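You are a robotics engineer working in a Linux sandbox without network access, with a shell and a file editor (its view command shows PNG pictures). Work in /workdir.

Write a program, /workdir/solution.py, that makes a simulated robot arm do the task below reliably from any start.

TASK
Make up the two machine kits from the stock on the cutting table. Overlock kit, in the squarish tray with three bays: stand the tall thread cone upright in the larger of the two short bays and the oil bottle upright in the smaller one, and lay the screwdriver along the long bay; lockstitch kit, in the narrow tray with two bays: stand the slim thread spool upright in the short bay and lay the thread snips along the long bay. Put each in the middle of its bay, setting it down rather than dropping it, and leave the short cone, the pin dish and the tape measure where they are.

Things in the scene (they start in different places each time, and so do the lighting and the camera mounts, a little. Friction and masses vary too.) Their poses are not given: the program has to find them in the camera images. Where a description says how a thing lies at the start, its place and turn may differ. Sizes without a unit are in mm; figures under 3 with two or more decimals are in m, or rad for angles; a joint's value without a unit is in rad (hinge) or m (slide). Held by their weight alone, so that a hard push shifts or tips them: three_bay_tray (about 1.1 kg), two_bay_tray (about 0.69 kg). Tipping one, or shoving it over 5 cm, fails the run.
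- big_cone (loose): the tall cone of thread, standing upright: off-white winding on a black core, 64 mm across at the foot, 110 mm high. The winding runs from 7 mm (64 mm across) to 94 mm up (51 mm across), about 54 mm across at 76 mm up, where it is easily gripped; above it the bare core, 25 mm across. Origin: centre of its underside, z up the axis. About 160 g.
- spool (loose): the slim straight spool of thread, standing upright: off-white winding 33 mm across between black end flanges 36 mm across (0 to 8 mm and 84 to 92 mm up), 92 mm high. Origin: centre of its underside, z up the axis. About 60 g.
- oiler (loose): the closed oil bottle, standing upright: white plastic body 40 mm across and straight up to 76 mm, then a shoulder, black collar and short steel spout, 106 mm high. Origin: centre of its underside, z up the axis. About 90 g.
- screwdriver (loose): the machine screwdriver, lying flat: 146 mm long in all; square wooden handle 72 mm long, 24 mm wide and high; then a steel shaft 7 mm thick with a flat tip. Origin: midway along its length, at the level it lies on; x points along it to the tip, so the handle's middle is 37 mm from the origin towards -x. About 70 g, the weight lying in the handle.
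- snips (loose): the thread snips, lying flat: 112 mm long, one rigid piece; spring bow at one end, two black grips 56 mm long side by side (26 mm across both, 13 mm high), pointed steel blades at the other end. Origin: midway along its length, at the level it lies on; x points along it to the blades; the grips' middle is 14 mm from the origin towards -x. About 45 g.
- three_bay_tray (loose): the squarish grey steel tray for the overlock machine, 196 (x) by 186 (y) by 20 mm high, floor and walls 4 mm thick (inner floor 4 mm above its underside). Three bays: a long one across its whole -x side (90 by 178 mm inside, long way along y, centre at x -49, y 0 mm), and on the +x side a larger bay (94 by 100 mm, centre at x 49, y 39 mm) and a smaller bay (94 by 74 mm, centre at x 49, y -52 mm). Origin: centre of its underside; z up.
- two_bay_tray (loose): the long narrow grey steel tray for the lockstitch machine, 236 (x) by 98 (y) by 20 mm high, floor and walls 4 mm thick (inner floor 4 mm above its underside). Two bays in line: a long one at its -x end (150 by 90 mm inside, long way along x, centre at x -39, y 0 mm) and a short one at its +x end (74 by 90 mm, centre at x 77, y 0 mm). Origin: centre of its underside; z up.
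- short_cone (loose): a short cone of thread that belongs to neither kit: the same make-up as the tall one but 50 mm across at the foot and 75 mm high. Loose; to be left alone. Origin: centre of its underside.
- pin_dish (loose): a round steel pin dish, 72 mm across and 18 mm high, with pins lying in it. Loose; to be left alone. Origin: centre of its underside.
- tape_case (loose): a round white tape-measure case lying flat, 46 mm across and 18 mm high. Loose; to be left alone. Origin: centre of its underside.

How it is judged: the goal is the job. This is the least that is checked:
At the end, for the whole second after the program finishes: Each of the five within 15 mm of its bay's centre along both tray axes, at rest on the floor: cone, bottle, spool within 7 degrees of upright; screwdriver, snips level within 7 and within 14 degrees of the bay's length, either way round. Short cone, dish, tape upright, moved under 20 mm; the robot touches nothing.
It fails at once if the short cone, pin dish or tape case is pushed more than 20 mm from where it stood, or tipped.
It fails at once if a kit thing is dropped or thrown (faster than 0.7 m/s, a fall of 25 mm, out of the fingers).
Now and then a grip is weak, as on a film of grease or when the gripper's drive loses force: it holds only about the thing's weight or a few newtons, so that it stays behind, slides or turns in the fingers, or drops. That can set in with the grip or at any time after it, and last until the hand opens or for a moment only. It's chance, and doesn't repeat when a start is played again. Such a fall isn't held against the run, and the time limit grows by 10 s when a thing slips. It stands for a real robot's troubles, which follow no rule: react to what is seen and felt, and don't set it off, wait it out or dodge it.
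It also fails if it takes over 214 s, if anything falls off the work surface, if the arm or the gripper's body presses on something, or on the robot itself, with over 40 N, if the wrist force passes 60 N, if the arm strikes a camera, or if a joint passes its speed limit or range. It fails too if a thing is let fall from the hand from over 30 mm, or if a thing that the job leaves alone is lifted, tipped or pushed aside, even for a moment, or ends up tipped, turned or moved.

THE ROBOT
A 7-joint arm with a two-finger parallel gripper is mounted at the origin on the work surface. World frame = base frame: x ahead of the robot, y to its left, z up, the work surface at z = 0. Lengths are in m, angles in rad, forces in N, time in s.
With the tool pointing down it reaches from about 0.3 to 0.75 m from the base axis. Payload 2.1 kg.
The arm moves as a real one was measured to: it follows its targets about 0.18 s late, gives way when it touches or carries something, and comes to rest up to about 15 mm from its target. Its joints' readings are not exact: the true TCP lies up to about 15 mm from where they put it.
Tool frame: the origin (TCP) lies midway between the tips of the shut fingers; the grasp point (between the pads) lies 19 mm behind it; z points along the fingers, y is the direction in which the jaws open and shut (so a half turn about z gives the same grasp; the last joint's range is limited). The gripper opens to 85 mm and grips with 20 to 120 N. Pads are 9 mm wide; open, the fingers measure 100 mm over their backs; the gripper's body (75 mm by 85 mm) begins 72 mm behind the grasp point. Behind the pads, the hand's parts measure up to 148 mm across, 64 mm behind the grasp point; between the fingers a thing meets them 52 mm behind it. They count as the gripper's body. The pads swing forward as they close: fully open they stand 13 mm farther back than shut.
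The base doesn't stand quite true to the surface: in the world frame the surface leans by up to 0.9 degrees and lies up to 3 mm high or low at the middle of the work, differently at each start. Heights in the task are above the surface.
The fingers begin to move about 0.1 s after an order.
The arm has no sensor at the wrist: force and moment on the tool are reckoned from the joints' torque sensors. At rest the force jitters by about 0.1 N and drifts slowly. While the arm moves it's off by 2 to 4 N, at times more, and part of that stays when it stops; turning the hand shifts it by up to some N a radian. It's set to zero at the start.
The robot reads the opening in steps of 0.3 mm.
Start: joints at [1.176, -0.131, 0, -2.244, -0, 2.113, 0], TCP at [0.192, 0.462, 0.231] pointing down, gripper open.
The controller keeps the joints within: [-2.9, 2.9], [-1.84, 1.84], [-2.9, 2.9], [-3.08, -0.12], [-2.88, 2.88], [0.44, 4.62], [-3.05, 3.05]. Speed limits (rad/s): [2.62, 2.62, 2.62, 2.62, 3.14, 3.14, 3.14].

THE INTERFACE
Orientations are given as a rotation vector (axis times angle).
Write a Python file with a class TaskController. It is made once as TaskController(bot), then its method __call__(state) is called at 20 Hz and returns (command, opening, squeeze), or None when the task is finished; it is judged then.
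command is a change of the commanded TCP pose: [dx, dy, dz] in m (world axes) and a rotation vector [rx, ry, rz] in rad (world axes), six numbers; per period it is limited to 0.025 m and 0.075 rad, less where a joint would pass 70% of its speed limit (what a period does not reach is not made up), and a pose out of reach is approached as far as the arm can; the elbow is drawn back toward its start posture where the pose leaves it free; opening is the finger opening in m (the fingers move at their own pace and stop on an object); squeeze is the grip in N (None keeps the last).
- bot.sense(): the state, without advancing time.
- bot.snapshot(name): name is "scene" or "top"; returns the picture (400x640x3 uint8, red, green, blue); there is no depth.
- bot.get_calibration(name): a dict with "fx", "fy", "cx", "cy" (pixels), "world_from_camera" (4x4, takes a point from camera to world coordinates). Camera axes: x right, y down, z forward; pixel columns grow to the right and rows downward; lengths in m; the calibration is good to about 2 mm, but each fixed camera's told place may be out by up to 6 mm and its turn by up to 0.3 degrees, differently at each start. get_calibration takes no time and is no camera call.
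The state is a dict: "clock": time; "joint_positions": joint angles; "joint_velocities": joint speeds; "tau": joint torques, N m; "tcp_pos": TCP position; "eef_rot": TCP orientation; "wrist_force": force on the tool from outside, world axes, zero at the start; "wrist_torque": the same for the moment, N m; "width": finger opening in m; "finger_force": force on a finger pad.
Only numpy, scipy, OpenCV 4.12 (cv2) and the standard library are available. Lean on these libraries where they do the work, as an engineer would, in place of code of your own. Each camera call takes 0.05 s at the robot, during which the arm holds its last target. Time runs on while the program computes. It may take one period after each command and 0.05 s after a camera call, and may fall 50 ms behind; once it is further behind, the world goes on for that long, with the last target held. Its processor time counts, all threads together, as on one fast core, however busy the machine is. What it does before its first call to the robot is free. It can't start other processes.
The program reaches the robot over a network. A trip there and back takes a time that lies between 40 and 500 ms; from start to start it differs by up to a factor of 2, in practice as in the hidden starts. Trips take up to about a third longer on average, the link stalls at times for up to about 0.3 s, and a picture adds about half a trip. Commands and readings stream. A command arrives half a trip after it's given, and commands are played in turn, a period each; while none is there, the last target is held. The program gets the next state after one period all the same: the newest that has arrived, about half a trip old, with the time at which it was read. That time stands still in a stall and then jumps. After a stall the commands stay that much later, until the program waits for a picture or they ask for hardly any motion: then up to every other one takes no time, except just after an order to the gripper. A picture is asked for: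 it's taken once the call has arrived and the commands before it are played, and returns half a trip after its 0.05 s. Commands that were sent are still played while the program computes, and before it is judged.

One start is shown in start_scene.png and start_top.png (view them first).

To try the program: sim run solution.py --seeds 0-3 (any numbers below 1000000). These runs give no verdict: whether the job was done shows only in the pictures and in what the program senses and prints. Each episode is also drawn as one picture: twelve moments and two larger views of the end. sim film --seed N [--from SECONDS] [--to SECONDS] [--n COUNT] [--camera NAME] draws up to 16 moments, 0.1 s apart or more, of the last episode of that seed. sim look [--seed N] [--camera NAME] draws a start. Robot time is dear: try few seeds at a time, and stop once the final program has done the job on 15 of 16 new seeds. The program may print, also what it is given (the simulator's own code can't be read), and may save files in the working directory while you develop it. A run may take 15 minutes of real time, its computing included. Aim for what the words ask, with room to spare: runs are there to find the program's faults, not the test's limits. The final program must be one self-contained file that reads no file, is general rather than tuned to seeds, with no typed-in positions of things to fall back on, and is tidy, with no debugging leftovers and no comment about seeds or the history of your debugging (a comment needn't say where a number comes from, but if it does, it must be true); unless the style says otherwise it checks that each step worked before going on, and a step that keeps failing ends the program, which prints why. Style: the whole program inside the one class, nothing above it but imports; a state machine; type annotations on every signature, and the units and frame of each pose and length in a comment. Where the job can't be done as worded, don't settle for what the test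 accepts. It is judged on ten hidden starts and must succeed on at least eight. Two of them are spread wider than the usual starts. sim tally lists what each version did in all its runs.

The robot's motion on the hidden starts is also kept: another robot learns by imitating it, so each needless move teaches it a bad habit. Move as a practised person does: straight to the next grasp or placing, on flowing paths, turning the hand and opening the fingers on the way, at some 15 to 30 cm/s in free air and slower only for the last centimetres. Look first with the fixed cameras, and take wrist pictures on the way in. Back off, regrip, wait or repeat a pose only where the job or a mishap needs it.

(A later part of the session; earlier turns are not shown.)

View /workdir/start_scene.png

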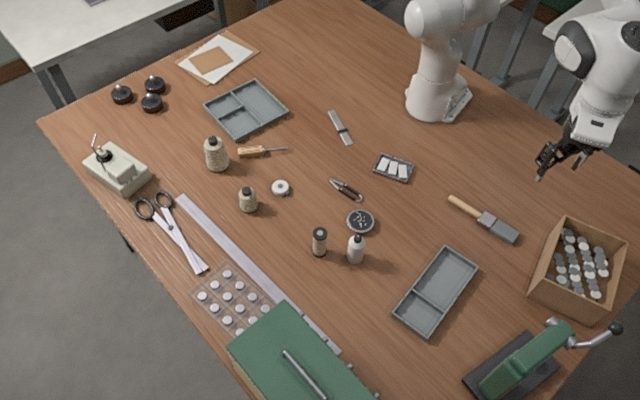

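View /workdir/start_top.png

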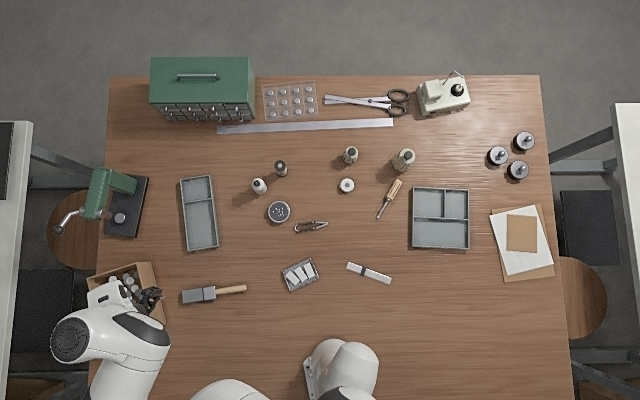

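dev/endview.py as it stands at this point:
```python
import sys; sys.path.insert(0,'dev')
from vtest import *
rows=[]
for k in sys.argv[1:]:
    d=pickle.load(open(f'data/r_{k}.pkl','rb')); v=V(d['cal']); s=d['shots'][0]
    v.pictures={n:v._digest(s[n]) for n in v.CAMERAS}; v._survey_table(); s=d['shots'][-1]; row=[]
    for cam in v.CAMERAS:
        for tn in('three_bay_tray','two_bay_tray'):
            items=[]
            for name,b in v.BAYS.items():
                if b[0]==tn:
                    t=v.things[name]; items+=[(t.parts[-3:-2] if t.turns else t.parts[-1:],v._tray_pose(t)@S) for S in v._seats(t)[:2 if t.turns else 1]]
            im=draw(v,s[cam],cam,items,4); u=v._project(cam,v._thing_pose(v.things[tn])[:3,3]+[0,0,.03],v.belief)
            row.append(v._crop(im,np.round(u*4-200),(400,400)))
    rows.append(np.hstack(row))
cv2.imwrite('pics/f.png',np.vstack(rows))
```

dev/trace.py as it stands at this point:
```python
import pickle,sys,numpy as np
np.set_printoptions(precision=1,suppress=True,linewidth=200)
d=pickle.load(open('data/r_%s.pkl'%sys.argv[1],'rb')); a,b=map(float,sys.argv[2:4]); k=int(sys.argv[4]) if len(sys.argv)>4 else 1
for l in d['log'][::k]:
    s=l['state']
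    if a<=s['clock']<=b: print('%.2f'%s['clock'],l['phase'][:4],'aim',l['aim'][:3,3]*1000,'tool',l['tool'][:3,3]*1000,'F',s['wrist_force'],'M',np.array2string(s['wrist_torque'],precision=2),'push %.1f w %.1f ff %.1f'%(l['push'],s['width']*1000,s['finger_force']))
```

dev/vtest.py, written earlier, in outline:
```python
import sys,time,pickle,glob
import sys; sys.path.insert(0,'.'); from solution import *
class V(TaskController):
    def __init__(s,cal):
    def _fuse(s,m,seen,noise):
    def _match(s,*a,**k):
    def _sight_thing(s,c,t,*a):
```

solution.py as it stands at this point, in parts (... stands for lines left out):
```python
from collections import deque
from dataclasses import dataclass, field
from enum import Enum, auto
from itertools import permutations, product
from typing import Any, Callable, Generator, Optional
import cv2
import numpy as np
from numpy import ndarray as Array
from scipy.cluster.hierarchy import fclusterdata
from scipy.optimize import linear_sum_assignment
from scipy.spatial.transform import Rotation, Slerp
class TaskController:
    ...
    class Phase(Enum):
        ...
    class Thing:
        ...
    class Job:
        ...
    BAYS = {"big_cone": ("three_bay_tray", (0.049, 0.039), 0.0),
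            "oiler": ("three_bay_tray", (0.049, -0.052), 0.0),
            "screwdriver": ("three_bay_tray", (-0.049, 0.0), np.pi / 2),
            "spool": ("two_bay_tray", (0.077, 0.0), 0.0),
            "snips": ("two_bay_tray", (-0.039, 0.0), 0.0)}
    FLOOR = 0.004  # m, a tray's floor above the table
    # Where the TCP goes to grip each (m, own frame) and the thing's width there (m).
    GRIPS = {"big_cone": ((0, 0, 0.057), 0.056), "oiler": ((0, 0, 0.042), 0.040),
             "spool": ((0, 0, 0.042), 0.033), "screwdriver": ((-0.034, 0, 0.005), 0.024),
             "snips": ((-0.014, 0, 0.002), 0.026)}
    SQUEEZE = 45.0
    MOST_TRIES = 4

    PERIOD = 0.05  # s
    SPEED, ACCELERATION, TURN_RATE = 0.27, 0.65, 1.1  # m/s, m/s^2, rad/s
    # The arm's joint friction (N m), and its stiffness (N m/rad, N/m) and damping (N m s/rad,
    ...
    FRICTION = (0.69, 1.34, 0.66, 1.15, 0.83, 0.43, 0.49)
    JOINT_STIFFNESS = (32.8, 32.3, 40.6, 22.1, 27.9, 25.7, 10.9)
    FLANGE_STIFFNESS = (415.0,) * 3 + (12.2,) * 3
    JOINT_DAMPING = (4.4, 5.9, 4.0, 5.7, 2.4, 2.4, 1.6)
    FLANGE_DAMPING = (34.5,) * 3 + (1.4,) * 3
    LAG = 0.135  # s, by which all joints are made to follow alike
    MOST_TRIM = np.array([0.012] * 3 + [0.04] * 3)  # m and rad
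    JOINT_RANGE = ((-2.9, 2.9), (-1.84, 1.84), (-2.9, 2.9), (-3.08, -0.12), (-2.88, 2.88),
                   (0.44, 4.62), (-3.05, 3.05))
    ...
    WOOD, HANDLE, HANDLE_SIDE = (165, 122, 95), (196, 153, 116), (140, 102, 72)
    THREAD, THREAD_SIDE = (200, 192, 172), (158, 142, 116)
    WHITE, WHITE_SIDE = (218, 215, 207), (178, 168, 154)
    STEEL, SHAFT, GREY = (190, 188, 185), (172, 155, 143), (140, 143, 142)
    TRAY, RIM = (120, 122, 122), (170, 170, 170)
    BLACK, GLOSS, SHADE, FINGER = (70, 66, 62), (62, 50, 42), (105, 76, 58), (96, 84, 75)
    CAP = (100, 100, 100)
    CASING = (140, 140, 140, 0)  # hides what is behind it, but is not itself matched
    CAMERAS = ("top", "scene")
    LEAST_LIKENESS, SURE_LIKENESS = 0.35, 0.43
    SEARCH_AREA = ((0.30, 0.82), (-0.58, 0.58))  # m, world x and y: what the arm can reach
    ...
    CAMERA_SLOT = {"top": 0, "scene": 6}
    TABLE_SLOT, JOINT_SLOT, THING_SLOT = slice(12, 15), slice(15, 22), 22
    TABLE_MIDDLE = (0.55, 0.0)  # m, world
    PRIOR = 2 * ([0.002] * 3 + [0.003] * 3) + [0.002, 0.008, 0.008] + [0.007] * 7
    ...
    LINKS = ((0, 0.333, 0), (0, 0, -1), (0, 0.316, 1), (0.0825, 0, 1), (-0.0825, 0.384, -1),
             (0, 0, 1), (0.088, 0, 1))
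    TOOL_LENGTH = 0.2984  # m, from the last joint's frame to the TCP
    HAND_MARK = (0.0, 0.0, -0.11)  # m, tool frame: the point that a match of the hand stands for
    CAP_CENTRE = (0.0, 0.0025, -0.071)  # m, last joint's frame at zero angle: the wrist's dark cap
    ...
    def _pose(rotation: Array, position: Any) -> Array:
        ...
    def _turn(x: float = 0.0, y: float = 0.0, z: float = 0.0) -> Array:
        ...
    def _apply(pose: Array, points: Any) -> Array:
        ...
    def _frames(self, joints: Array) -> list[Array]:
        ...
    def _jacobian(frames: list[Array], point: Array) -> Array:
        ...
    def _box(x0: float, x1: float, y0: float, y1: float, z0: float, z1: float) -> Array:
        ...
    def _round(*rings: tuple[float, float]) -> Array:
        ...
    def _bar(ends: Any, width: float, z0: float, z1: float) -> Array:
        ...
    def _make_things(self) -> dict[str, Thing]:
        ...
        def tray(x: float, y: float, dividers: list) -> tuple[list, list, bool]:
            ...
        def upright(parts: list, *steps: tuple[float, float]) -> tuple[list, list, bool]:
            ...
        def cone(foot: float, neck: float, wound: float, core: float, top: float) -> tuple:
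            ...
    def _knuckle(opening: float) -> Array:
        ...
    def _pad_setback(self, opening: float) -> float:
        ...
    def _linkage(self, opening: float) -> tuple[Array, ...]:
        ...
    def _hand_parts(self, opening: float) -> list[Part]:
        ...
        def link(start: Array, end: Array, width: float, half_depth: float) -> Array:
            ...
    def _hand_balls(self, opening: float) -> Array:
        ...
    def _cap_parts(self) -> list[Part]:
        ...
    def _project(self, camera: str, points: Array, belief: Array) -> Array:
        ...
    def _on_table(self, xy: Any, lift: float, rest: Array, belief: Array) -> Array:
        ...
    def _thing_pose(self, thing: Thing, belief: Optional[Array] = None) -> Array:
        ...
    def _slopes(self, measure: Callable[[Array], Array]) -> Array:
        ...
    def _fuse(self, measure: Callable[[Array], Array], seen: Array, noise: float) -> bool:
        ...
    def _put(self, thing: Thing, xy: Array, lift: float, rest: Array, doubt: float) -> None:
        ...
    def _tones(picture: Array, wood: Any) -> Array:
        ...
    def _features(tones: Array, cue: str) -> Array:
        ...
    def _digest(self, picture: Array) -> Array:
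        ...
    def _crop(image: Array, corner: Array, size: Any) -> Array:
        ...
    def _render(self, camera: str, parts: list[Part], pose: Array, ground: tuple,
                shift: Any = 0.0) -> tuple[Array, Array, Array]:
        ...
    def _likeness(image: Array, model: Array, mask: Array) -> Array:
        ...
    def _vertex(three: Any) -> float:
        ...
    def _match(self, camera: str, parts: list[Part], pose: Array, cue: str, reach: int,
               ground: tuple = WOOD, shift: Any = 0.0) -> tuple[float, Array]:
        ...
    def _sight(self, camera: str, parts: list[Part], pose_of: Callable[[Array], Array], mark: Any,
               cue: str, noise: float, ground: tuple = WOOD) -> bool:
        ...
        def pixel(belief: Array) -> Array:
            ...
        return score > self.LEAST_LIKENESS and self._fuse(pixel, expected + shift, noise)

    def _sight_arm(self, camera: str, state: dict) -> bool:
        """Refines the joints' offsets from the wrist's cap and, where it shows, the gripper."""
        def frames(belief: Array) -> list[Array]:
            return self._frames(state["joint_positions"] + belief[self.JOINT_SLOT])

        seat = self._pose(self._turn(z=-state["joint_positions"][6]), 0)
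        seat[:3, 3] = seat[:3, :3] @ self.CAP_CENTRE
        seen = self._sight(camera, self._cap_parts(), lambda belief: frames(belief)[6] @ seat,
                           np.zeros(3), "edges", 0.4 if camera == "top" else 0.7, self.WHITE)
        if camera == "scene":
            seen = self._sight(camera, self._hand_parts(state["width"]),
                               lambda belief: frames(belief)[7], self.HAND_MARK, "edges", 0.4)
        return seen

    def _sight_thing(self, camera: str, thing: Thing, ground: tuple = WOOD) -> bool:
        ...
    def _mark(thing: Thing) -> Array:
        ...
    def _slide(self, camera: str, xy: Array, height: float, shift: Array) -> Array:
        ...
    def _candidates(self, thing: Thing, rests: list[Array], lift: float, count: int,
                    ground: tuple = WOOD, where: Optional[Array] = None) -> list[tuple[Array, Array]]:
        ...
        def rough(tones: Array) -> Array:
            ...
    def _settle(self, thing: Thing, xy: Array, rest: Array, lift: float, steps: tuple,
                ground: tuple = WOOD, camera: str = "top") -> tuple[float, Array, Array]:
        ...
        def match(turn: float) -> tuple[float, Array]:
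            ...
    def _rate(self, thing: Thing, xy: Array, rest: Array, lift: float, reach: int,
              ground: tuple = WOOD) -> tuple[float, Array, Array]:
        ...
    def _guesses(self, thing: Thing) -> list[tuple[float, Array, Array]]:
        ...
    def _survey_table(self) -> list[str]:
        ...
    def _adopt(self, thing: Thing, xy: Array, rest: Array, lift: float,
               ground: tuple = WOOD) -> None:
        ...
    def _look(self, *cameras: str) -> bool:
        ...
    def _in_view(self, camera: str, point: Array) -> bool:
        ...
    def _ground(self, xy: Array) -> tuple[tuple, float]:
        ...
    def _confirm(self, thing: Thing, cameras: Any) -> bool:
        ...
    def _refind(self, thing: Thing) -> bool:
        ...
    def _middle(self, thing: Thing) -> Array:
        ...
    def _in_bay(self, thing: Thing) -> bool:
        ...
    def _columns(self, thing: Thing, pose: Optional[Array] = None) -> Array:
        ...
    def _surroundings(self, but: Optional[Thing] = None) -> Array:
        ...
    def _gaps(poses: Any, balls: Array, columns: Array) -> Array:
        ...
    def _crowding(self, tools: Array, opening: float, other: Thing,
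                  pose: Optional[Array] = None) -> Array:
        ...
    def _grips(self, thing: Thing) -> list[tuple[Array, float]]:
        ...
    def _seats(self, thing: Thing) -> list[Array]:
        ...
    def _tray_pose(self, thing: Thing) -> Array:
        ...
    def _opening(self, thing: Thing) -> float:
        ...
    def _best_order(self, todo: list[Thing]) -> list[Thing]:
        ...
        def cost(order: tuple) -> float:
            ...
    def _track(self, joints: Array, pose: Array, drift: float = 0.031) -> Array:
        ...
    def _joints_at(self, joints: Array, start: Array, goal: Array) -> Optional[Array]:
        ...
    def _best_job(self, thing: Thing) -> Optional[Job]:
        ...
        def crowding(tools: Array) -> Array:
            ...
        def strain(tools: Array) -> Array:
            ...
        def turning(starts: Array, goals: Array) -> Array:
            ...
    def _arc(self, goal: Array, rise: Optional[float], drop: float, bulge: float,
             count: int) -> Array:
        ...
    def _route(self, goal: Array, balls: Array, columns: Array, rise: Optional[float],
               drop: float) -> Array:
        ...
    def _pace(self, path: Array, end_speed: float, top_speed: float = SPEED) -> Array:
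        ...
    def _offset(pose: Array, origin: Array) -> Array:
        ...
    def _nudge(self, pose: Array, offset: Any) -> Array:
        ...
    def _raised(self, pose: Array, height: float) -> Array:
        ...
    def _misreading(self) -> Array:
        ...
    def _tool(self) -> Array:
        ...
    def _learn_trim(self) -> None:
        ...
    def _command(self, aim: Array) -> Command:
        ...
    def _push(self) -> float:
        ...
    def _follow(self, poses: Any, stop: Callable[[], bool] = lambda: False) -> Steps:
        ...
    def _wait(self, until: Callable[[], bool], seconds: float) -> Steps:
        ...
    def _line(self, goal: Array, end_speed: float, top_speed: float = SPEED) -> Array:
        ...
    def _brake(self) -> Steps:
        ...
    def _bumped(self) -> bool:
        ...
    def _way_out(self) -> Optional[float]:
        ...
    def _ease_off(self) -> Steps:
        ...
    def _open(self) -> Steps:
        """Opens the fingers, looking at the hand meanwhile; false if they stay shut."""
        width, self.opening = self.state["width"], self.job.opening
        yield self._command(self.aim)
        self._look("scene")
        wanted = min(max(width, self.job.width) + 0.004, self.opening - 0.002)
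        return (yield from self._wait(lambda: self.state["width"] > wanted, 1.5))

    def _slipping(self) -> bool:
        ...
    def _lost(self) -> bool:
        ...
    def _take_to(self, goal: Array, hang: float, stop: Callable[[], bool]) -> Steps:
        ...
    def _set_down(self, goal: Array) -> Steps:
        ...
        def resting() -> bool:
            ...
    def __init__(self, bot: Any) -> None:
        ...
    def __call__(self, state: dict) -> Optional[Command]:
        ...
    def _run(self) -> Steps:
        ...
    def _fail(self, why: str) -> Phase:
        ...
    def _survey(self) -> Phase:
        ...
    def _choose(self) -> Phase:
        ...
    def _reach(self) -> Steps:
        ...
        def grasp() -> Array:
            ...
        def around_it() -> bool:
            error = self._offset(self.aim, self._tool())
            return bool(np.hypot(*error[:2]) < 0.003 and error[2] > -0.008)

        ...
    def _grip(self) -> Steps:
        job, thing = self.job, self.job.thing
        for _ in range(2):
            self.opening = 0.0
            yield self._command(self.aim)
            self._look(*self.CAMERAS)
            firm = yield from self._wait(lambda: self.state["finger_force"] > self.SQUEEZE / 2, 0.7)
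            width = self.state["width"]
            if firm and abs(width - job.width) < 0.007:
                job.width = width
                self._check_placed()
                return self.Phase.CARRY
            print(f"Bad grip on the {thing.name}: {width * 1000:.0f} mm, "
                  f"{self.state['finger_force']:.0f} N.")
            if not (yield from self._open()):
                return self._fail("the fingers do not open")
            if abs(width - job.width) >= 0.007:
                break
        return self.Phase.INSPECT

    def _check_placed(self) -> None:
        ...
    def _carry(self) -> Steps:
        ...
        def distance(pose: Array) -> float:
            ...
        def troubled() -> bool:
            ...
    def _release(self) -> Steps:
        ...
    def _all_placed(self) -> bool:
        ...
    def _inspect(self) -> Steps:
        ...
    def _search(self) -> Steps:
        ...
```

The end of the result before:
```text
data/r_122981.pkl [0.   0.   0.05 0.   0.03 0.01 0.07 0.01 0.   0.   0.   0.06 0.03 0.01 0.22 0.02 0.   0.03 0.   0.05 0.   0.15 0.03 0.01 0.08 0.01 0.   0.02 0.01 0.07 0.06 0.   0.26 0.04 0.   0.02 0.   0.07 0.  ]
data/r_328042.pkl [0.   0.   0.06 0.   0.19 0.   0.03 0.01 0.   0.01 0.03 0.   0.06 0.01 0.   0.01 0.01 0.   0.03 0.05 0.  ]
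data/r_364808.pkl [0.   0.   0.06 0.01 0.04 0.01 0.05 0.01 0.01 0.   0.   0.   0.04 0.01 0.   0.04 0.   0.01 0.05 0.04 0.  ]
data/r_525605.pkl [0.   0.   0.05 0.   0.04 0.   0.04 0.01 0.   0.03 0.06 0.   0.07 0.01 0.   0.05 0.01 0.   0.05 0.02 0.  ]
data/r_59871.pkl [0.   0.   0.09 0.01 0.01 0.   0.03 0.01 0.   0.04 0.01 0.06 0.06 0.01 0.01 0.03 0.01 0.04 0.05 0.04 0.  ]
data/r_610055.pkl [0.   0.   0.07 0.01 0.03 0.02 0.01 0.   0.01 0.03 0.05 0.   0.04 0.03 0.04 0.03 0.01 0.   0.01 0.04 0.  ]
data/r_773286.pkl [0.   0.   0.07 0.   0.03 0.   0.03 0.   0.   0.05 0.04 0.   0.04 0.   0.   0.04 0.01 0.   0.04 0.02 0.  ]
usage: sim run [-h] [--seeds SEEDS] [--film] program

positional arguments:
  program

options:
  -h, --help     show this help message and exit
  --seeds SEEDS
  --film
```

```bash
cd /workdir && cat > dev/p1.py <<'E'
s=open('solution.py').read()
def rep(a,b):
    global s
    assert s.count(a)==1,(s.count(a),a); s=s.replace(a,b)
rep('''        seat = self._pose(self._turn(z=-state["joint_positions"][6]), 0)
''','''        if np.abs(state["joint_velocities"]).max() > 0.12:  # picture and readings may not agree
            return False
        seat = self._pose(self._turn(z=-state["joint_positions"][6]), 0)
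''')
rep('''        yield self._command(self.aim)
        self._look("scene")
''','''        yield self._command(self.aim)
        if not self._lost():
            self._look("scene")
''')
rep('''np.hypot(*error[:2]) < 0.003 and error[2] > -0.008)''','''np.hypot(*error[:2]) < (0.005 if thing.turns else 0.003)
                        and error[2] > -0.008)''')
rep('"snips": ((-0.014, 0, 0.002), 0.026)','"snips": ((-0.014, 0, 0.003), 0.026)')
open('solution.py','w').write(s)
E
python3 dev/p1.py && sim run dev/logged.py --seeds 100-103
```

```text
seed 100: ran (51.77 s, 1.57 s of it while the program computed)
  peaks (forces smoothed over 0.04 s; joint_speed as a share of its limit): {'wrist_N': 13.66, 'joint_speed': 0.46}
  printed:
    8.4 CARRY big_cone err [0.2 0.3 0.4] w 52.6 ff 51 push 0.3 cpu 0.05
    11.8 RELEASE big_cone err [ 0.9 -0.7 -2.9] w 52.6 ff 51 push 2.0 cpu 0.00
          look True [ 0.3 -0.3] [-2.   0.4] step [ 2.  -2.4  0.2]
    16.7 CARRY oiler err [-0.4 -1.2  0.7] w 38.4 ff 46 push 1.1 cpu 0.06
    19.7 RELEASE oiler err [-0.7 -0.1 -6.5] w 38.4 ff 46 push 3.4 cpu 0.00
          look False [ 0.5 -1.8] step [-0.   0.3  0.2]
    Bad grip on the snips: 26 mm, 3 N.
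    26.2 CARRY snips err [-0.5 -2.  -0.2] w 23.5 ff 46 push -1.3 cpu 0.05
    29.8 RELEASE snips err [-1.9 -2.8 -4.8] w 23.5 ff 47 push 2.3 cpu 0.00
          look False  step [0. 0. 0.]
    33.9 CARRY spool err [-0.1  1.8  0.9] w 32.5 ff 52 push 0.9 cpu 0.07
    36.6 RELEASE spool err [-0.9 -1.  -5.1] w 32.5 ff 52 push 3.2 cpu 0.00
    40.8 CARRY screwdriver err [-1.   0.2  0.8] w 22.1 ff 46 push 0.3 cpu 0.06
    The screwdriver slipped.
    47.6 RELEASE screwdriver err [-1.6 -0.6 -2.8] w 21.5 ff 50 push 4.7 cpu 0.00
    48.1 INSPECT screwdriver err [-2.1 -1.2 -2.6] w 41.2 ff 0 push 2.6 cpu 0.03
          confirm['scene'] big_cone True 0.64 [-4.2  0.1] up 1.0 [536.5 411.4]
          confirm['scene'] oiler True 0.43 [-0.9  1. ] up 1.0 [511.1 324.9]
          confirm['scene'] screwdriver True 0.66 [-1.9  0.6] yaw 91.5 [433.5 405.2]
          confirm['top', 'scene'] spool True 0.62 [ 3.2 -3. ] up 1.0 [ 600.9 -330.7]
          confirm['top', 'scene'] snips True 0.58 [2.4 3.1] yaw 179.6 [ 487.3 -358.5]
    50.1 DONE screwdriver err [ 1.   0.2 -0.9] w 48.1 ff 0 push -0.9 cpu 0.15
    id 577653 joints [ 1.9  3.5  0.6 -2.9  2.8  0.9  0.1]
seed 101: ran (41.31 s, 1.56 s of it while the program computed)
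  peaks (forces smoothed over 0.04 s; joint_speed as a share of its limit): {'wrist_N': 10.03, 'joint_speed': 0.44}
  printed:
          look True [-1.3 -0.2] [-0.6  0.6] [1.  0.4] step [-3.2  3.5 -2.5]
    7.5 CARRY big_cone err [0.  1.1 0.5] w 52.2 ff 50 push -0.4 cpu 0.05
    10.1 RELEASE big_cone err [-1.5 -1.7 -4.6] w 52.2 ff 50 push 3.5 cpu 0.00
    13.7 CARRY oiler err [-2.4 -0.8  0.8] w 38.4 ff 47 push -1.2 cpu 0.06
    16.5 RELEASE oiler err [-1.3 -0.9 -2.7] w 38.4 ff 47 push 3.3 cpu 0.00
    20.4 CARRY spool err [-0.8 -0.5  1.2] w 32.5 ff 51 push -0.6 cpu 0.05
    23.6 RELEASE spool err [-1.4  2.5 -5.3] w 32.5 ff 51 push 5.9 cpu 0.00
          look False [-1.3 -1. ] step [0.1 0.5 0.1]
    27.4 CARRY snips err [-1.3  0.6  0.9] w 23.5 ff 46 push -0.6 cpu 0.06
    30.1 RELEASE snips err [ 0.7  0.8 -5.1] w 23.5 ff 46 push 3.8 cpu 0.00
    33.8 CARRY screwdriver err [-1.1 -1.2  0.7] w 21.8 ff 47 push -0.6 cpu 0.08
    37.5 RELEASE screwdriver err [-0.6  1.1 -4.6] w 21.8 ff 47 push 2.9 cpu 0.00
    37.9 INSPECT screwdriver err [-1.4  0.6 -3.3] w 35.3 ff 0 push 1.9 cpu 0.02
          confirm['top', 'scene'] big_cone True 0.54 [3.2 3.3] up 1.0 [ 528.  -174.3]
          confirm['scene'] oiler False 0.19 [1.7 2.2] up 1.0 [ 532.3 -266.4]
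          confirm['scene'] screwdriver True 0.56 [ 0.  -3.3] yaw 92.0 [ 430.  -226.1]
          confirm['top', 'scene'] spool True 0.65 [ 1.9 -7.3] up 1.0 [564.9 366.2]
          confirm['top', 'scene'] snips True 0.58 [0.5 0.6] yaw 0.7 [448.6 384.4]
    39.8 DONE screwdriver err [ 1.4 -1.  -0.8] w 48.1 ff 0 push -2.2 cpu 0.13
    id 525314 joints [ 2.8  4.9  4.8 -3.4  8.9  1.6 -0.1]
seed 102: ran (60.73 s, 2.5 s of it while the program computed)
  peaks (forces smoothed over 0.04 s; joint_speed as a share of its limit): {'wrist_N': 8.63, 'joint_speed': 0.45}
  printed:
          look True [-2.3 -0.7] [-0.9  0.5] [1.6 0.4] step [-3.6  6.1 -3.6]
    8.1 CARRY big_cone err [ 0.3 -0.5  0.5] w 52.2 ff 50 push 1.0 cpu 0.04
    11.1 RELEASE big_cone err [-0.1 -0.  -5.5] w 52.2 ff 50 push 5.7 cpu 0.00
          look True [-0.8 -1.3] [-1.6 -0. ] step [ 1.8 -1.6  0.8]
    15.1 CARRY oiler err [-0.4 -1.4  0.5] w 38.4 ff 46 push -0.5 cpu 0.06
    18.1 RELEASE oiler err [-1.2  0.1 -5.1] w 38.4 ff 46 push 3.3 cpu 0.00
    21.6 CARRY screwdriver err [-1.2 -0.7  3.3] w 21.8 ff 47 push -1.2 cpu 0.06
    25.4 RELEASE screwdriver err [ 0.5  2.8 -4.8] w 21.8 ff 47 push 2.8 cpu 0.00
    29.7 CARRY spool err [-1.1 -1.4  0.9] w 31.8 ff 70 push 1.7 cpu 0.08
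    33.5 RELEASE spool err [-1.6 -1.1 -4.3] w 31.8 ff 70 push 4.1 cpu 0.00
          confirm['top'] spool False 0.31 [0.  0.2] up 1.0 [ 492. -372.]
    36.9 CARRY snips err [-1.   1.   0.4] w 23.2 ff 46 push 0.4 cpu 0.05
    39.3 RELEASE snips err [-1.  -1.5 -5.2] w 23.2 ff 46 push 5.0 cpu 0.00
    39.7 SEARCH snips err [-1.5 -0.9 -3.8] w 36.7 ff 0 push 0.8 cpu 0.03
          confirm['top'] big_cone True 0.58 [-1.5  0.4] up 1.0 [594.8 279. ]
          confirm['top'] spool False 0.32 [0.1 0.1] up 1.0 [ 492. -372.]
          confirm['top'] oiler True 0.60 [-0.2  1.3] up 1.0 [583.6 189.6]
          confirm['top'] screwdriver True 0.57 [ 2.5 -1.3] yaw 85.5 [496.1 251.9]
          confirm['top'] snips True 0.53 [4.3 3. ] yaw -176.9 [ 380.1 -374.5]
          refind spool True 0.43 [ 31.6 632.6] up 0.0 [492.4 261.3]
          look True [ 0.6 -0.3] [-3.9 -1.1]! [0.  0.2] step [-0.   0.1  0.2]
    Bad grip on the spool: 22 mm, 45 N.
          look True [-2.7 -1.8]! [ 0.5 -0. ] step [-0.2  0.2  0.1]
    48.6 INSPECT spool err [-0.2 -0.3  4.5] w 37.0 ff 0 push -1.5 cpu 0.03
          look True [ 0.4 -0.1] [ 3.6 -7.3]! [-0.6  0.1] step [ 0.2 -0.2 -0.1]
          confirm['scene'] spool True 0.43 [ 38.7 635. ] up 0.0 [499.2 264.3]
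          look True [ 0.4 -0. ] [ 0.9 -5.1]! [0.1 0.2] step [-0.1  0.1  0.1]
    Bad grip on the spool: 22 mm, 45 N.
          look True [ 0.9 -5.1]! [0.5 0.1] step [-0.1  0.2  0.1]
    53.0 INSPECT spool err [-0.1 -0.2  1.7] w 38.4 ff 0 push 2.6 cpu 0.03
          look True [ 0.5 -0.1] [-1.6 -3.8]! [-0.4  0.1] step [ 0.  -0.1 -0.1]
          confirm['scene'] spool True 0.45 [ 40.8 634.9] up 0.0 [501.2 264.5]
          look True [ 0.3 -0. ] [-3.7 -1.8]! [0.  0.2] step [-0.  0.  0.]
    Bad grip on the spool: 22 mm, 45 N.
          look True [-4.9 -1. ]! [0.4 0.1] step [-0.1  0.1  0. ]
    57.4 INSPECT spool err [-0.1 -0.5  4.5] w 37.0 ff 0 push -0.7 cpu 0.03
          look True [ 0.5 -0.2] [ 0.1 -5. ]! [-0.3  0.4] step [ 0.  -0.1  0. ]
          confirm['scene'] spool True 0.45 [ 49.  633.2] up 0.0 [509.4 263.3]
    Giving up: 4 tries did not get the spool into its bay.
    59.2 FAILED spool err [ 2.5 -1.3  0.9] w 49.1 ff 0 push -1.4 cpu 0.08
    id 741501 joints [ 6.3 -0.7 -1.3 -5.4  4.9 -5.5 -0.2]
seed 103: ran (44.12 s, 1.49 s of it while the program computed)
  peaks (forces smoothed over 0.04 s; joint_speed as a share of its limit): {'wrist_N': 9.44, 'joint_speed': 0.42}
  printed:
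          look True [-1.7  1.1] [0.5 0.2] [0.8 0.1] step [-4.4  3.7 -3.8]
    7.8 CARRY spool err [-0.9  0.2  1. ] w 33.9 ff 44 push 0.4 cpu 0.05
    11.2 RELEASE spool err [ 0.3 -0.4 -5.8] w 33.9 ff 45 push 2.3 cpu 0.00
    15.0 CARRY screwdriver err [-0.9 -0.9  1.2] w 21.8 ff 47 push -1.1 cpu 0.05
    18.9 RELEASE screwdriver err [-1.5 -1.9 -3.4] w 21.8 ff 47 push 8.0 cpu 0.00
    23.1 CARRY oiler err [-0.9  1.7  1. ] w 38.1 ff 47 push 1.4 cpu 0.08
    26.0 RELEASE oiler err [-0.6 -0.9 -4.4] w 38.1 ff 47 push 3.1 cpu 0.00
    30.2 CARRY big_cone err [-0.9  0.2  0.5] w 51.9 ff 50 push 1.1 cpu 0.06
    33.1 RELEASE big_cone err [-3.4 -1.9 -2.9] w 50.5 ff 54 push 4.6 cpu 0.00
          confirm[] big_cone False 0.65 [0.2 0.3] up 1.0 [ 450.  -264.6]
    36.6 CARRY snips err [-1.1 -1.1  1.2] w 23.2 ff 46 push 0.2 cpu 0.04
    40.3 RELEASE snips err [-1.8  0.9 -2.8] w 23.2 ff 46 push 2.8 cpu 0.00
    40.8 INSPECT snips err [-2.6 -0.4 -2.4] w 36.7 ff 0 push 2.2 cpu 0.03
          confirm['top', 'scene'] big_cone True 0.63 [3.6 5. ] up 1.0 [ 451.5 -259.3]
          confirm['top', 'scene'] oiler True 0.66 [0.9 3.1] up 1.0 [ 472. -350.]
          confirm['top', 'scene'] screwdriver True 0.54 [5.3 5.4] yaw 90.7 [ 367.8 -320.7]
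          confirm['top', 'scene'] spool True 0.60 [-0.9  0.1] up 1.0 [536. 435.]
          confirm['scene'] snips True 0.52 [-2.2 -0.3] yaw 0.5 [419.4 421.2]
    42.5 DONE snips err [ 1.2  1.  -1.8] w 50.2 ff 0 push -0.9 cpu 0.14
    id 19727 joints [ 4.3  4.8  2.3 -4.1  5.   0.9  0.2]
seed 100 drawn, picture: /workdir/pics/film_40_100.png
seed 101 drawn, picture: /workdir/pics/film_40_101.png
seed 102 drawn, picture: /workdir/pics/film_40_102.png
seed 103 drawn, picture: /workdir/pics/film_40_103.png
4 run
```

View /workdir/pics/film_40_102.png

```bash
cd /workdir && export OPENBLAS_NUM_THREADS=1 && python3 dev/endview.py 577653 525314 741501 19727; python3 dev/trace.py 577653 40.5 48 3
```

View /workdir/pics/f.png

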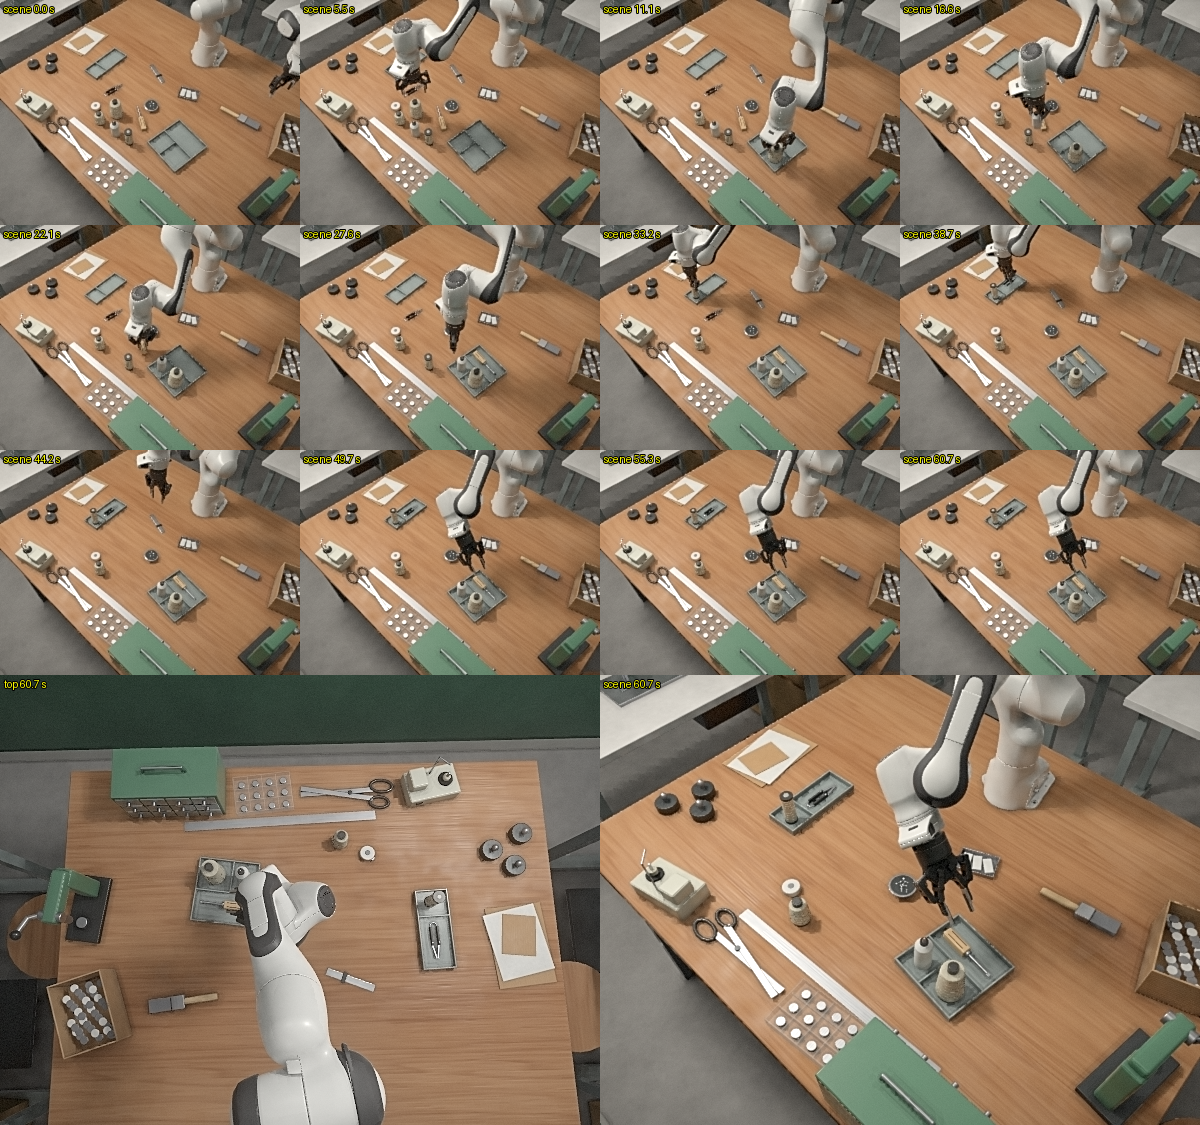

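```text
40.98 CARR aim [509.6 -67.9  13.7] tool [510.6 -68.1   2.8] F [-3.4  1.2  1.8] M [ 0.03  0.23 -0.14] push 1.0 w 22.1 ff 46.4
41.12 CARR aim [509.5 -67.3  35.7] tool [510.6 -68.1   2.8] F [-3.4  1.3  1.7] M [ 0.03  0.22 -0.13] push 0.7 w 22.1 ff 46.4
41.27 CARR aim [506.1 -50.2  56.5] tool [510.6 -68.1   2.8] F [-3.4  1.2  1.8] M [ 0.03  0.24 -0.16] push 0.5 w 22.1 ff 46.4
41.42 CARR aim [500.1 -19.4  70.9] tool [510.4 -68.1   3.7] F [-3.3  1.2 -0.8] M [ 0.06  0.19 -0.14] push -1.9 w 22.1 ff 46.3
41.58 CARR aim [494.1  11.6  79.5] tool [508.4 -68.8  15.1] F [-3.7  1.6 -1.4] M [ 0.09  0.22 -0.16] push -3.1 w 22.1 ff 46.3
41.73 CARR aim [489.1  37.4  84.5] tool [507.4 -65.7  37.8] F [-1.5 -1.  -0.2] M [-0.11  0.09 -0.07] push -1.7 w 22.1 ff 46.3
41.87 CARR aim [486.1  52.8  87. ] tool [504.8 -46.7  59.6] F [-1.7 -0.2  0.5] M [-0.07  0.11 -0.09] push -1.8 w 22.1 ff 46.2
42.02 CARR aim [483.1  68.3  88.9] tool [499.4 -10.7  75.6] F [-3.3  0.   0.2] M [ 0.01  0.17 -0.12] push -1.5 w 22.1 ff 46.2
42.17 CARR aim [480.   83.7  90.6] tool [492.8  22.4  82.6] F [-2.   2.6  0.6] M [ 0.19  0.13 -0.11] push -0.9 w 22.1 ff 46.3
42.33 CARR aim [477.   99.2  91.9] tool [487.4  45.1  85.2] F [-2.8  3.3 -0.1] M [ 0.23  0.17 -0.15] push 0.6 w 22.1 ff 46.3
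42.48 CARR aim [474.  114.6  93. ] tool [484.   58.9  86.4] F [-4.   1.1 -1. ] M [ 0.11  0.2  -0.14] push -1.0 w 22.1 ff 46.3
42.62 CARR aim [471.  130.1  93.7] tool [481.3  72.1  87.5] F [-2.4  0.8 -1.7] M [ 0.1   0.07 -0.1 ] push -0.9 w 22.1 ff 46.3
42.77 CARR aim [468.  145.5  94.2] tool [478.4  87.3  88.9] F [-2.9  1.1 -0.6] M [ 0.1   0.14 -0.1 ] push -0.7 w 22.1 ff 46.3
42.92 CARR aim [465.3 159.4  94.5] tool [475.  102.9  90. ] F [-2.6  1.1  0.5] M [ 0.1   0.14 -0.09] push 0.1 w 23.5 ff 7.6
43.08 CARR aim [464.7 162.3  96.3] tool [471.7 118.4  90.8] F [-2.5  1.  -0.8] M [ 0.11  0.1  -0.08] push -0.9 w 21.5 ff 49.6
43.22 CARR aim [464.7 162.3 110.8] tool [468.8 132.9  91.9] F [-2.5  2.2 -0.5] M [ 0.15  0.09 -0.12] push -0.3 w 21.5 ff 49.6
43.38 CARR aim [464.7 162.3 136.3] tool [465.9 149.2  92.2] F [-3.6  1.9  0.7] M [ 0.15  0.21 -0.11] push 1.6 w 21.5 ff 49.7
43.52 CARR aim [463.4 169.2 152.3] tool [463.5 159.8  92.1] F [-3.7  3.8  0.3] M [ 0.27  0.21 -0.16] push 1.5 w 21.5 ff 49.7
43.67 CARR aim [458.4 194.9 156.6] tool [462.9 161.9  95.5] F [-3.2  3.  -1.1] M [ 0.22  0.12 -0.15] push -0.1 w 21.5 ff 49.7
43.83 CARR aim [454.4 215.2 153.9] tool [463.6 161.1 111.3] F [-4.   3.1 -1.2] M [ 0.2   0.15 -0.16] push -1.0 w 21.5 ff 49.7
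43.98 CARR aim [451.5 230.5 150.3] tool [465.3 161.8 136.3] F [-2.9  2.5 -0.6] M [ 0.14  0.07 -0.15] push -0.5 w 21.5 ff 49.7
44.12 CARR aim [448.5 245.8 145.9] tool [465.  173.2 153.9] F [-2.7  1.3 -0. ] M [ 0.03  0.05 -0.12] push 0.2 w 21.5 ff 49.7
44.27 CARR aim [445.5 261.1 140.5] tool [460.1 199.4 156.5] F [-2.6  2.   1.1] M [ 0.18  0.13 -0.05] push 1.0 w 21.5 ff 49.7
44.42 CARR aim [442.5 276.3 134.4] tool [453.  220.9 151.9] F [-3.1  3.4  0.4] M [ 0.26  0.15 -0.1 ] push -0.0 w 21.5 ff 49.7
44.58 CARR aim [439.6 291.6 127.5] tool [449.1 235.4 146.4] F [-3.4  3.4  1.5] M [ 0.25  0.19 -0.1 ] push 1.7 w 21.5 ff 49.7
44.73 CARR aim [436.6 306.8 119.8] tool [446.9 248.7 141.4] F [-2.5  3.6  1.8] M [ 0.26  0.14 -0.12] push 2.4 w 21.5 ff 49.7
44.88 CARR aim [432.6 327.1 107.9] tool [444.2 263.5 136.1] F [-1.3  4.2  1.1] M [ 0.29  0.04 -0.15] push 1.5 w 21.5 ff 49.7
45.02 CARR aim [428.2 349.8  91. ] tool [441.  279.1 129.9] F [-1.6  5.4  0.1] M [ 0.33  0.01 -0.16] push 0.9 w 21.5 ff 49.7
45.17 CARR aim [425.8 362.4  77.7] tool [438.  294.4 122.9] F [-2.3  4.6  0.9] M [ 0.31  0.07 -0.12] push 0.7 w 21.5 ff 49.7
45.33 CARR aim [424.6 368.4  67.5] tool [435.5 310.  114.8] F [-1.8  3.2 -0.1] M [ 0.17 -0.   -0.09] push -1.0 w 21.5 ff 49.7
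45.47 CARR aim [424.2 370.3  60.2] tool [432.6 330.3 103.4] F [-0.7  5.4  0.8] M [ 0.35 -0.05 -0.14] push -0.8 w 21.5 ff 49.7
45.62 CARR aim [424.2 370.5  55.2] tool [426.1 352.3  85.8] F [-1.8  5.1  1.2] M [ 0.4   0.06 -0.08] push 0.1 w 21.5 ff 49.7
45.77 CARR aim [424.2 370.5  51.6] tool [422.3 364.   70.8] F [-2.2  4.9 -0.3] M [ 0.33  0.04 -0.06] push -1.5 w 21.5 ff 49.7
45.92 CARR aim [424.2 370.5  46.4] tool [421.8 368.   60.4] F [-2.   5.5 -0.2] M [ 0.35  0.01 -0.07] push -1.4 w 21.5 ff 49.7
46.08 CARR aim [424.2 370.5  41.2] tool [422.4 368.2  54.2] F [-2.1  5.3  0.3] M [ 0.35  0.02 -0.07] push -0.4 w 21.5 ff 49.7
46.23 CARR aim [424.2 370.5  36. ] tool [423.  368.   50.5] F [-2.   6.   1.3] M [ 0.4   0.05 -0.08] push 0.6 w 21.5 ff 49.7
46.38 CARR aim [424.2 370.5  30.8] tool [423.6 368.4  47.2] F [-2.4  6.6  2. ] M [ 0.45  0.08 -0.09] push 1.5 w 21.5 ff 49.7
46.52 CARR aim [424.2 370.5  25.6] tool [424.1 369.   42.6] F [-1.5  6.9  1.9] M [ 0.47  0.02 -0.12] push 1.8 w 21.5 ff 49.7
46.67 CARR aim [424.2 370.5  20.3] tool [424.  369.7  37.1] F [-1.6  5.2  1. ] M [ 0.35  0.03 -0.09] push 1.3 w 21.5 ff 49.7
46.83 CARR aim [424.2 370.5  15.1] tool [423.8 370.1  31.5] F [-1.4  5.1  0.8] M [ 0.35  0.01 -0.08] push 0.9 w 21.5 ff 49.7
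46.98 CARR aim [424.2 370.5  10.3] tool [423.7 370.1  26.2] F [-1.2  5.5  2. ] M [ 0.4   0.04 -0.11] push 1.6 w 21.5 ff 49.7
47.12 CARR aim [424.2 370.5   7. ] tool [423.7 370.   21.1] F [-1.3  5.4  2.5] M [ 0.42  0.04 -0.1 ] push 1.3 w 21.5 ff 49.7
47.27 CARR aim [424.2 370.5   4. ] tool [423.7 369.8  16. ] F [-1.2  5.3  2.3] M [ 0.41  0.04 -0.1 ] push 0.7 w 21.5 ff 49.7
47.42 CARR aim [424.2 370.5   3.4] tool [424.4 370.1  12.9] F [-1.6  5.1  2.9] M [ 0.4   0.01 -0.06] push 13.2 w 21.5 ff 49.8
47.58 RELE aim [424.2 370.5   9.9] tool [425.8 371.1  12.7] F [-2.2  4.3  6.4] M [ 0.15  0.26 -0.07] push 4.7 w 21.5 ff 50.2
```

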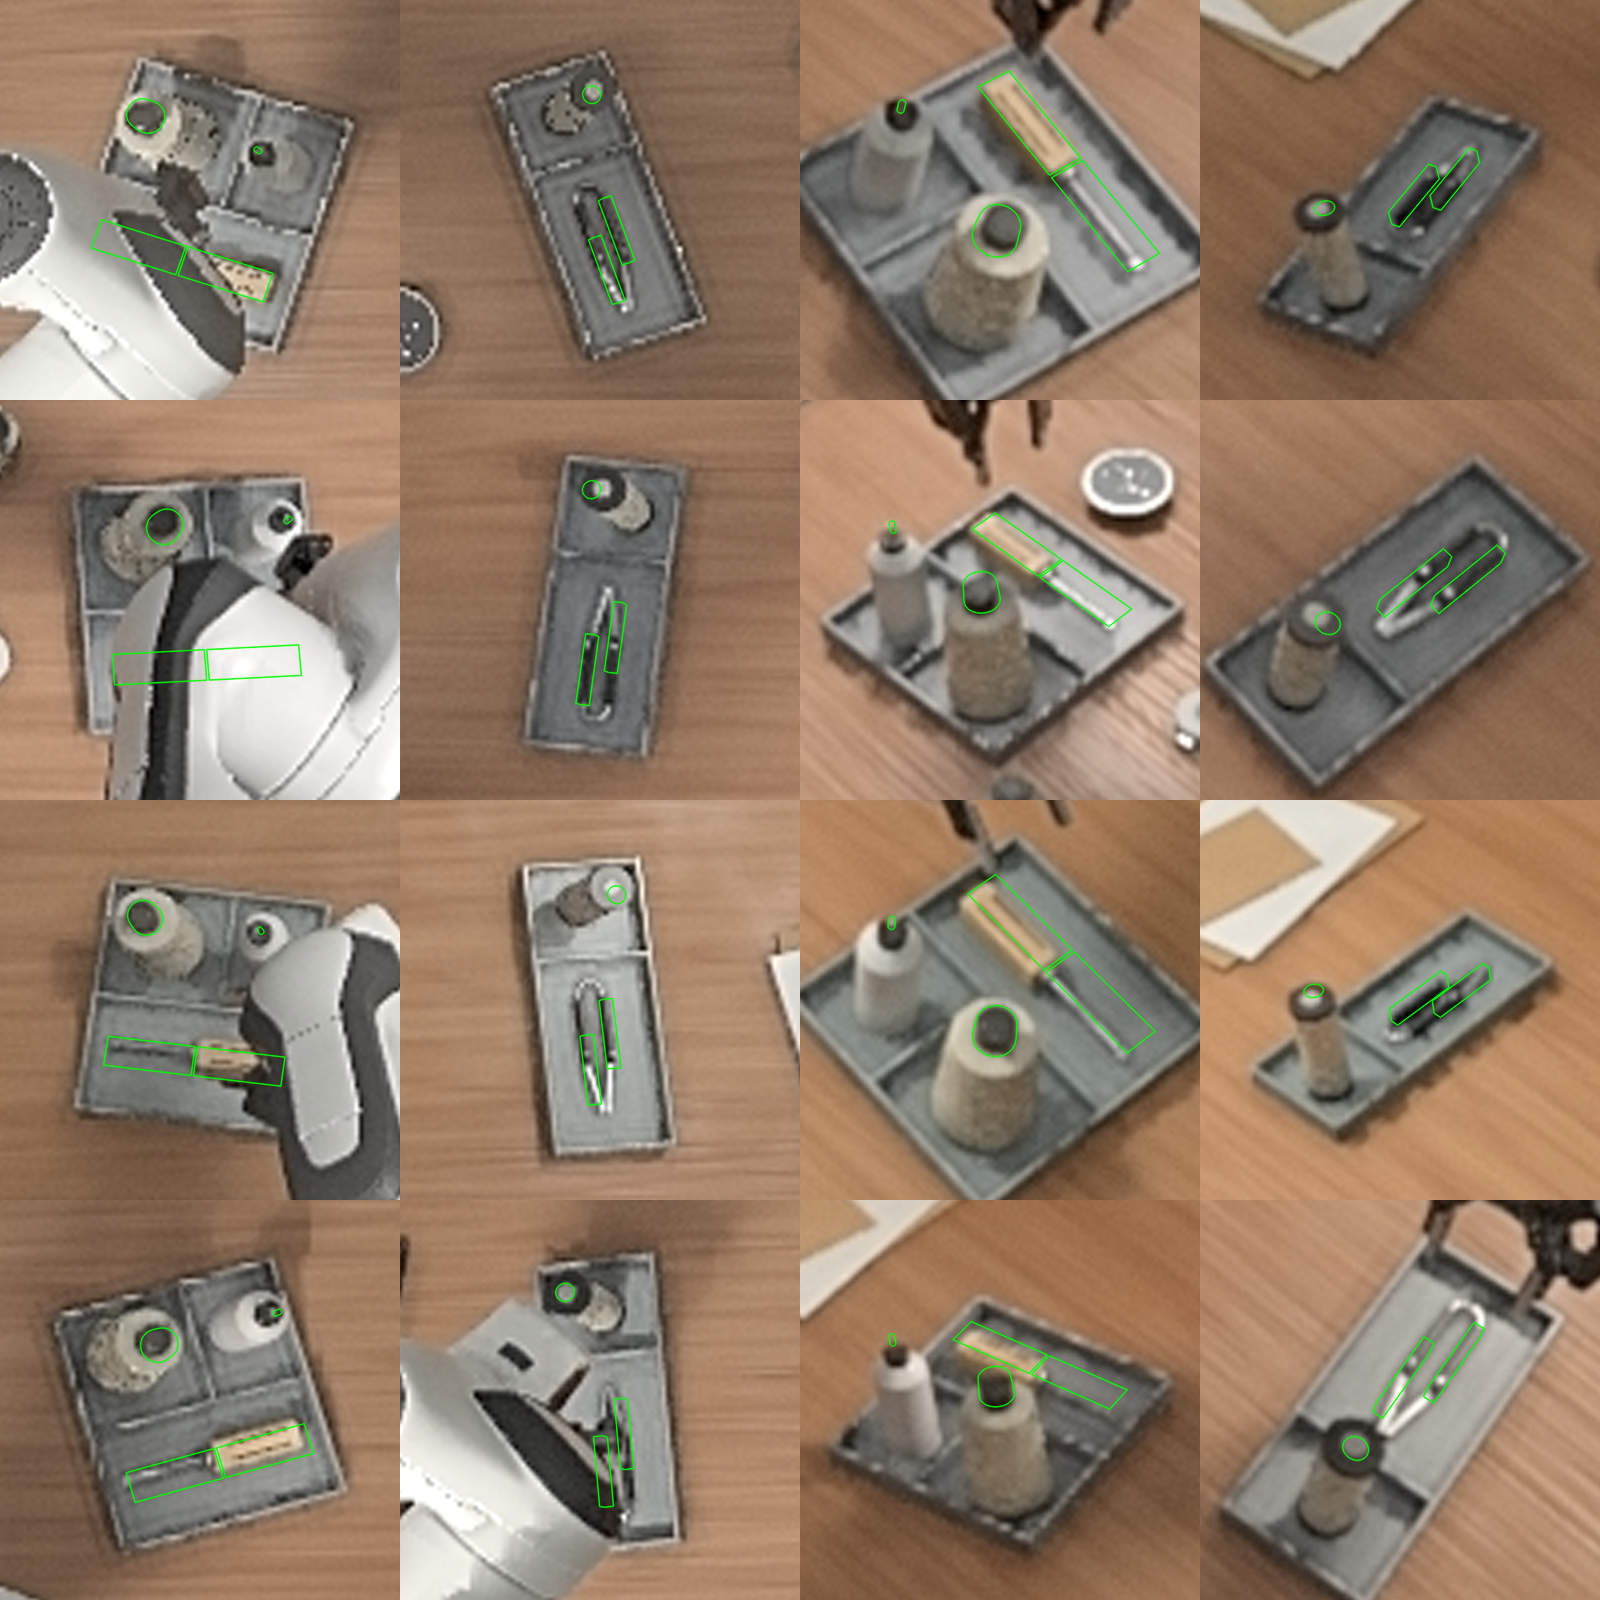

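```bash
cd /workdir && export OPENBLAS_NUM_THREADS=1 && cat > dev/t22.py <<'E'
import sys; sys.path.insert(0,'dev')
from vtest import *
class W(V):
    @staticmethod
    def _features(tones,cue):
        if cue in("u","u2","us"):
            f=TaskController._features(tones,"all")
            if cue=="u": return np.ascontiguousarray(f[...,4:6])
            if cue=="us": return f*np.float32([.5,.5,.5,.5,1,1,.5,.5,1])
            return np.ascontiguousarray(f[...,:6])
        return TaskController._features(tones,cue)
R={}
for f in sorted(glob.glob('data/r_*.pkl')):
    if '122981' in f: continue
    d=pickle.load(open(f,'rb')); v=W(d['cal']); s=d['shots'][0]
    v.pictures={n:v._digest(s[n]) for n in v.CAMERAS}; v._survey_table()
    rel={};grip={}
    for l in d['log']:
        if l['phase']=='RELEASE': rel.setdefault(l['thing'],l['state']['clock'])
    start={n:v._thing_pose(t) for n,t in v.things.items()}
    for s in d['shots'][1:]:
        for cam in v.CAMERAS:
            if cam not in s: continue
            v.state=s[cam+'_s']; v.pictures[cam]=v._digest(s[cam]); now=v.state['clock']
            if now>45 and '741501' in f: continue
            for n in v.BAYS:
                t=v.things[n]; poses=[v._tray_pose(t)@S for S in v._seats(t)[:2 if t.turns else 1]]
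                if not v._in_view(cam,v._apply(poses[0],v._mark(t))): continue
                if abs(now-rel[n])<1.2: continue
                sc=[max(v._match(cam,t.parts,P,c,4,v.GREY)[0] for P in poses) for c in("all","u","u2","us")]
                R.setdefault((n,cam,now>rel[n]),[]).append(sc)
                if not t.turns:   # upright model on a lying thing / on another upright
                    for o in('screwdriver','snips'):
                        to=v.things[o]; P=v._tray_pose(to)@v._seats(to)[0]
                        if now>rel[o]+1.2 and v._in_view(cam,P[:3,3]):
                            for dx in(-.03,0,.03):
                                R.setdefault((n,cam,'on flat'),[]).append([v._match(cam,t.parts,P@v._pose(np.eye(3),(dx,0,0)),c,4,v.GREY)[0] for c in("all","u","u2","us")])
for k in sorted(R,key=str):
    a=np.array(R[k]); print(k,len(a),('min',a.min(0),'p10',np.percentile(a,10,axis=0)) if k[2] is True else ('max',a.max(0),'p90',np.percentile(a,90,axis=0)))
E
python3 dev/t22.py
```

```text
('big_cone', 'scene', 'on flat') 153 ('max', array([0.19, 0.21, 0.15, 0.26]), 'p90', array([0.14, 0.16, 0.07, 0.19]))
('big_cone', 'scene', False) 38 ('max', array([0.22, 0.27, 0.08, 0.34]), 'p90', array([0.17, 0.26, 0.07, 0.25]))
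('big_cone', 'scene', True) 49 ('min', array([0.5 , 0.44, 0.41, 0.55]), 'p10', array([0.53, 0.48, 0.46, 0.57]))
('big_cone', 'top', 'on flat') 108 ('max', array([0.32, 0.26, 0.28, 0.34]), 'p90', array([0.2 , 0.24, 0.17, 0.25]))
('big_cone', 'top', False) 34 ('max', array([0.23, 0.34, 0.16, 0.37]), 'p90', array([0.22, 0.31, 0.13, 0.35]))
('big_cone', 'top', True) 28 ('min', array([0.51, 0.51, 0.47, 0.56]), 'p10', array([0.53, 0.56, 0.5 , 0.58]))
('oiler', 'scene', 'on flat') 138 ('max', array([0.18, 0.17, 0.2 , 0.15]), 'p90', array([0.09, 0.15, 0.09, 0.08]))
('oiler', 'scene', False) 37 ('max', array([0.13, 0.1 , 0.13, 0.12]), 'p90', array([0.11, 0.06, 0.09, 0.08]))
('oiler', 'scene', True) 48 ('min', array([0.18, 0.35, 0.21, 0.25]), 'p10', array([0.27, 0.41, 0.29, 0.34]))
('oiler', 'top', 'on flat') 108 ('max', array([0.31, 0.32, 0.32, 0.26]), 'p90', array([0.23, 0.28, 0.24, 0.2 ]))
('oiler', 'top', False) 33 ('max', array([0.24, 0.28, 0.25, 0.24]), 'p90', array([0.21, 0.24, 0.22, 0.21]))
('oiler', 'top', True) 30 ('min', array([0.41, 0.42, 0.43, 0.42]), 'p10', array([0.46, 0.47, 0.47, 0.45]))
('screwdriver', 'scene', False) 57 ('max', array([0.14, 0.37, 0.1 , 0.23]), 'p90', array([0.09, 0.34, 0.09, 0.17]))
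('screwdriver', 'scene', True) 24 ('min', array([0.4 , 0.39, 0.34, 0.42]), 'p10', array([0.41, 0.46, 0.36, 0.43]))
('screwdriver', 'top', False) 44 ('max', array([0.11, 0.26, 0.11, 0.19]), 'p90', array([0.1 , 0.22, 0.08, 0.18]))
('screwdriver', 'top', True) 17 ('min', array([0.47, 0.41, 0.45, 0.46]), 'p10', array([0.48, 0.52, 0.47, 0.51]))
('snips', 'scene', False) 54 ('max', array([0.05, 0.33, 0.06, 0.11]), 'p90', array([0.04, 0.32, 0.05, 0.1 ]))
('snips', 'scene', True) 38 ('min', array([0.35, 0.15, 0.3 , 0.27]), 'p10', array([0.54, 0.56, 0.52, 0.56]))
('snips', 'top', False) 40 ('max', array([0.01, 0.31, 0.03, 0.1 ]), 'p90', array([0.01, 0.22, 0.02, 0.06]))
('snips', 'top', True) 26 ('min', array([0.2 , 0.21, 0.19, 0.18]), 'p10', array([0.47, 0.58, 0.47, 0.51]))
('spool', 'scene', 'on flat') 162 ('max', array([0.21, 0.2 , 0.18, 0.21]), 'p90', array([0.2 , 0.18, 0.16, 0.17]))
('spool', 'scene', False) 58 ('max', array([0.12, 0.24, 0.09, 0.17]), 'p90', array([0.1 , 0.23, 0.09, 0.16]))
('spool', 'scene', True) 42 ('min', array([0.5 , 0.56, 0.5 , 0.53]), 'p10', array([0.52, 0.6 , 0.52, 0.55]))
('spool', 'top', 'on flat') 120 ('max', array([0.38, 0.35, 0.37, 0.34]), 'p90', array([0.3 , 0.28, 0.28, 0.31]))
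('spool', 'top', False) 41 ('max', array([0.12, 0.33, 0.1 , 0.17]), 'p90', array([0.08, 0.3 , 0.06, 0.16]))
('spool', 'top', True) 26 ('min', array([0.31, 0.49, 0.29, 0.42]), 'p10', array([0.44, 0.51, 0.41, 0.48]))
```

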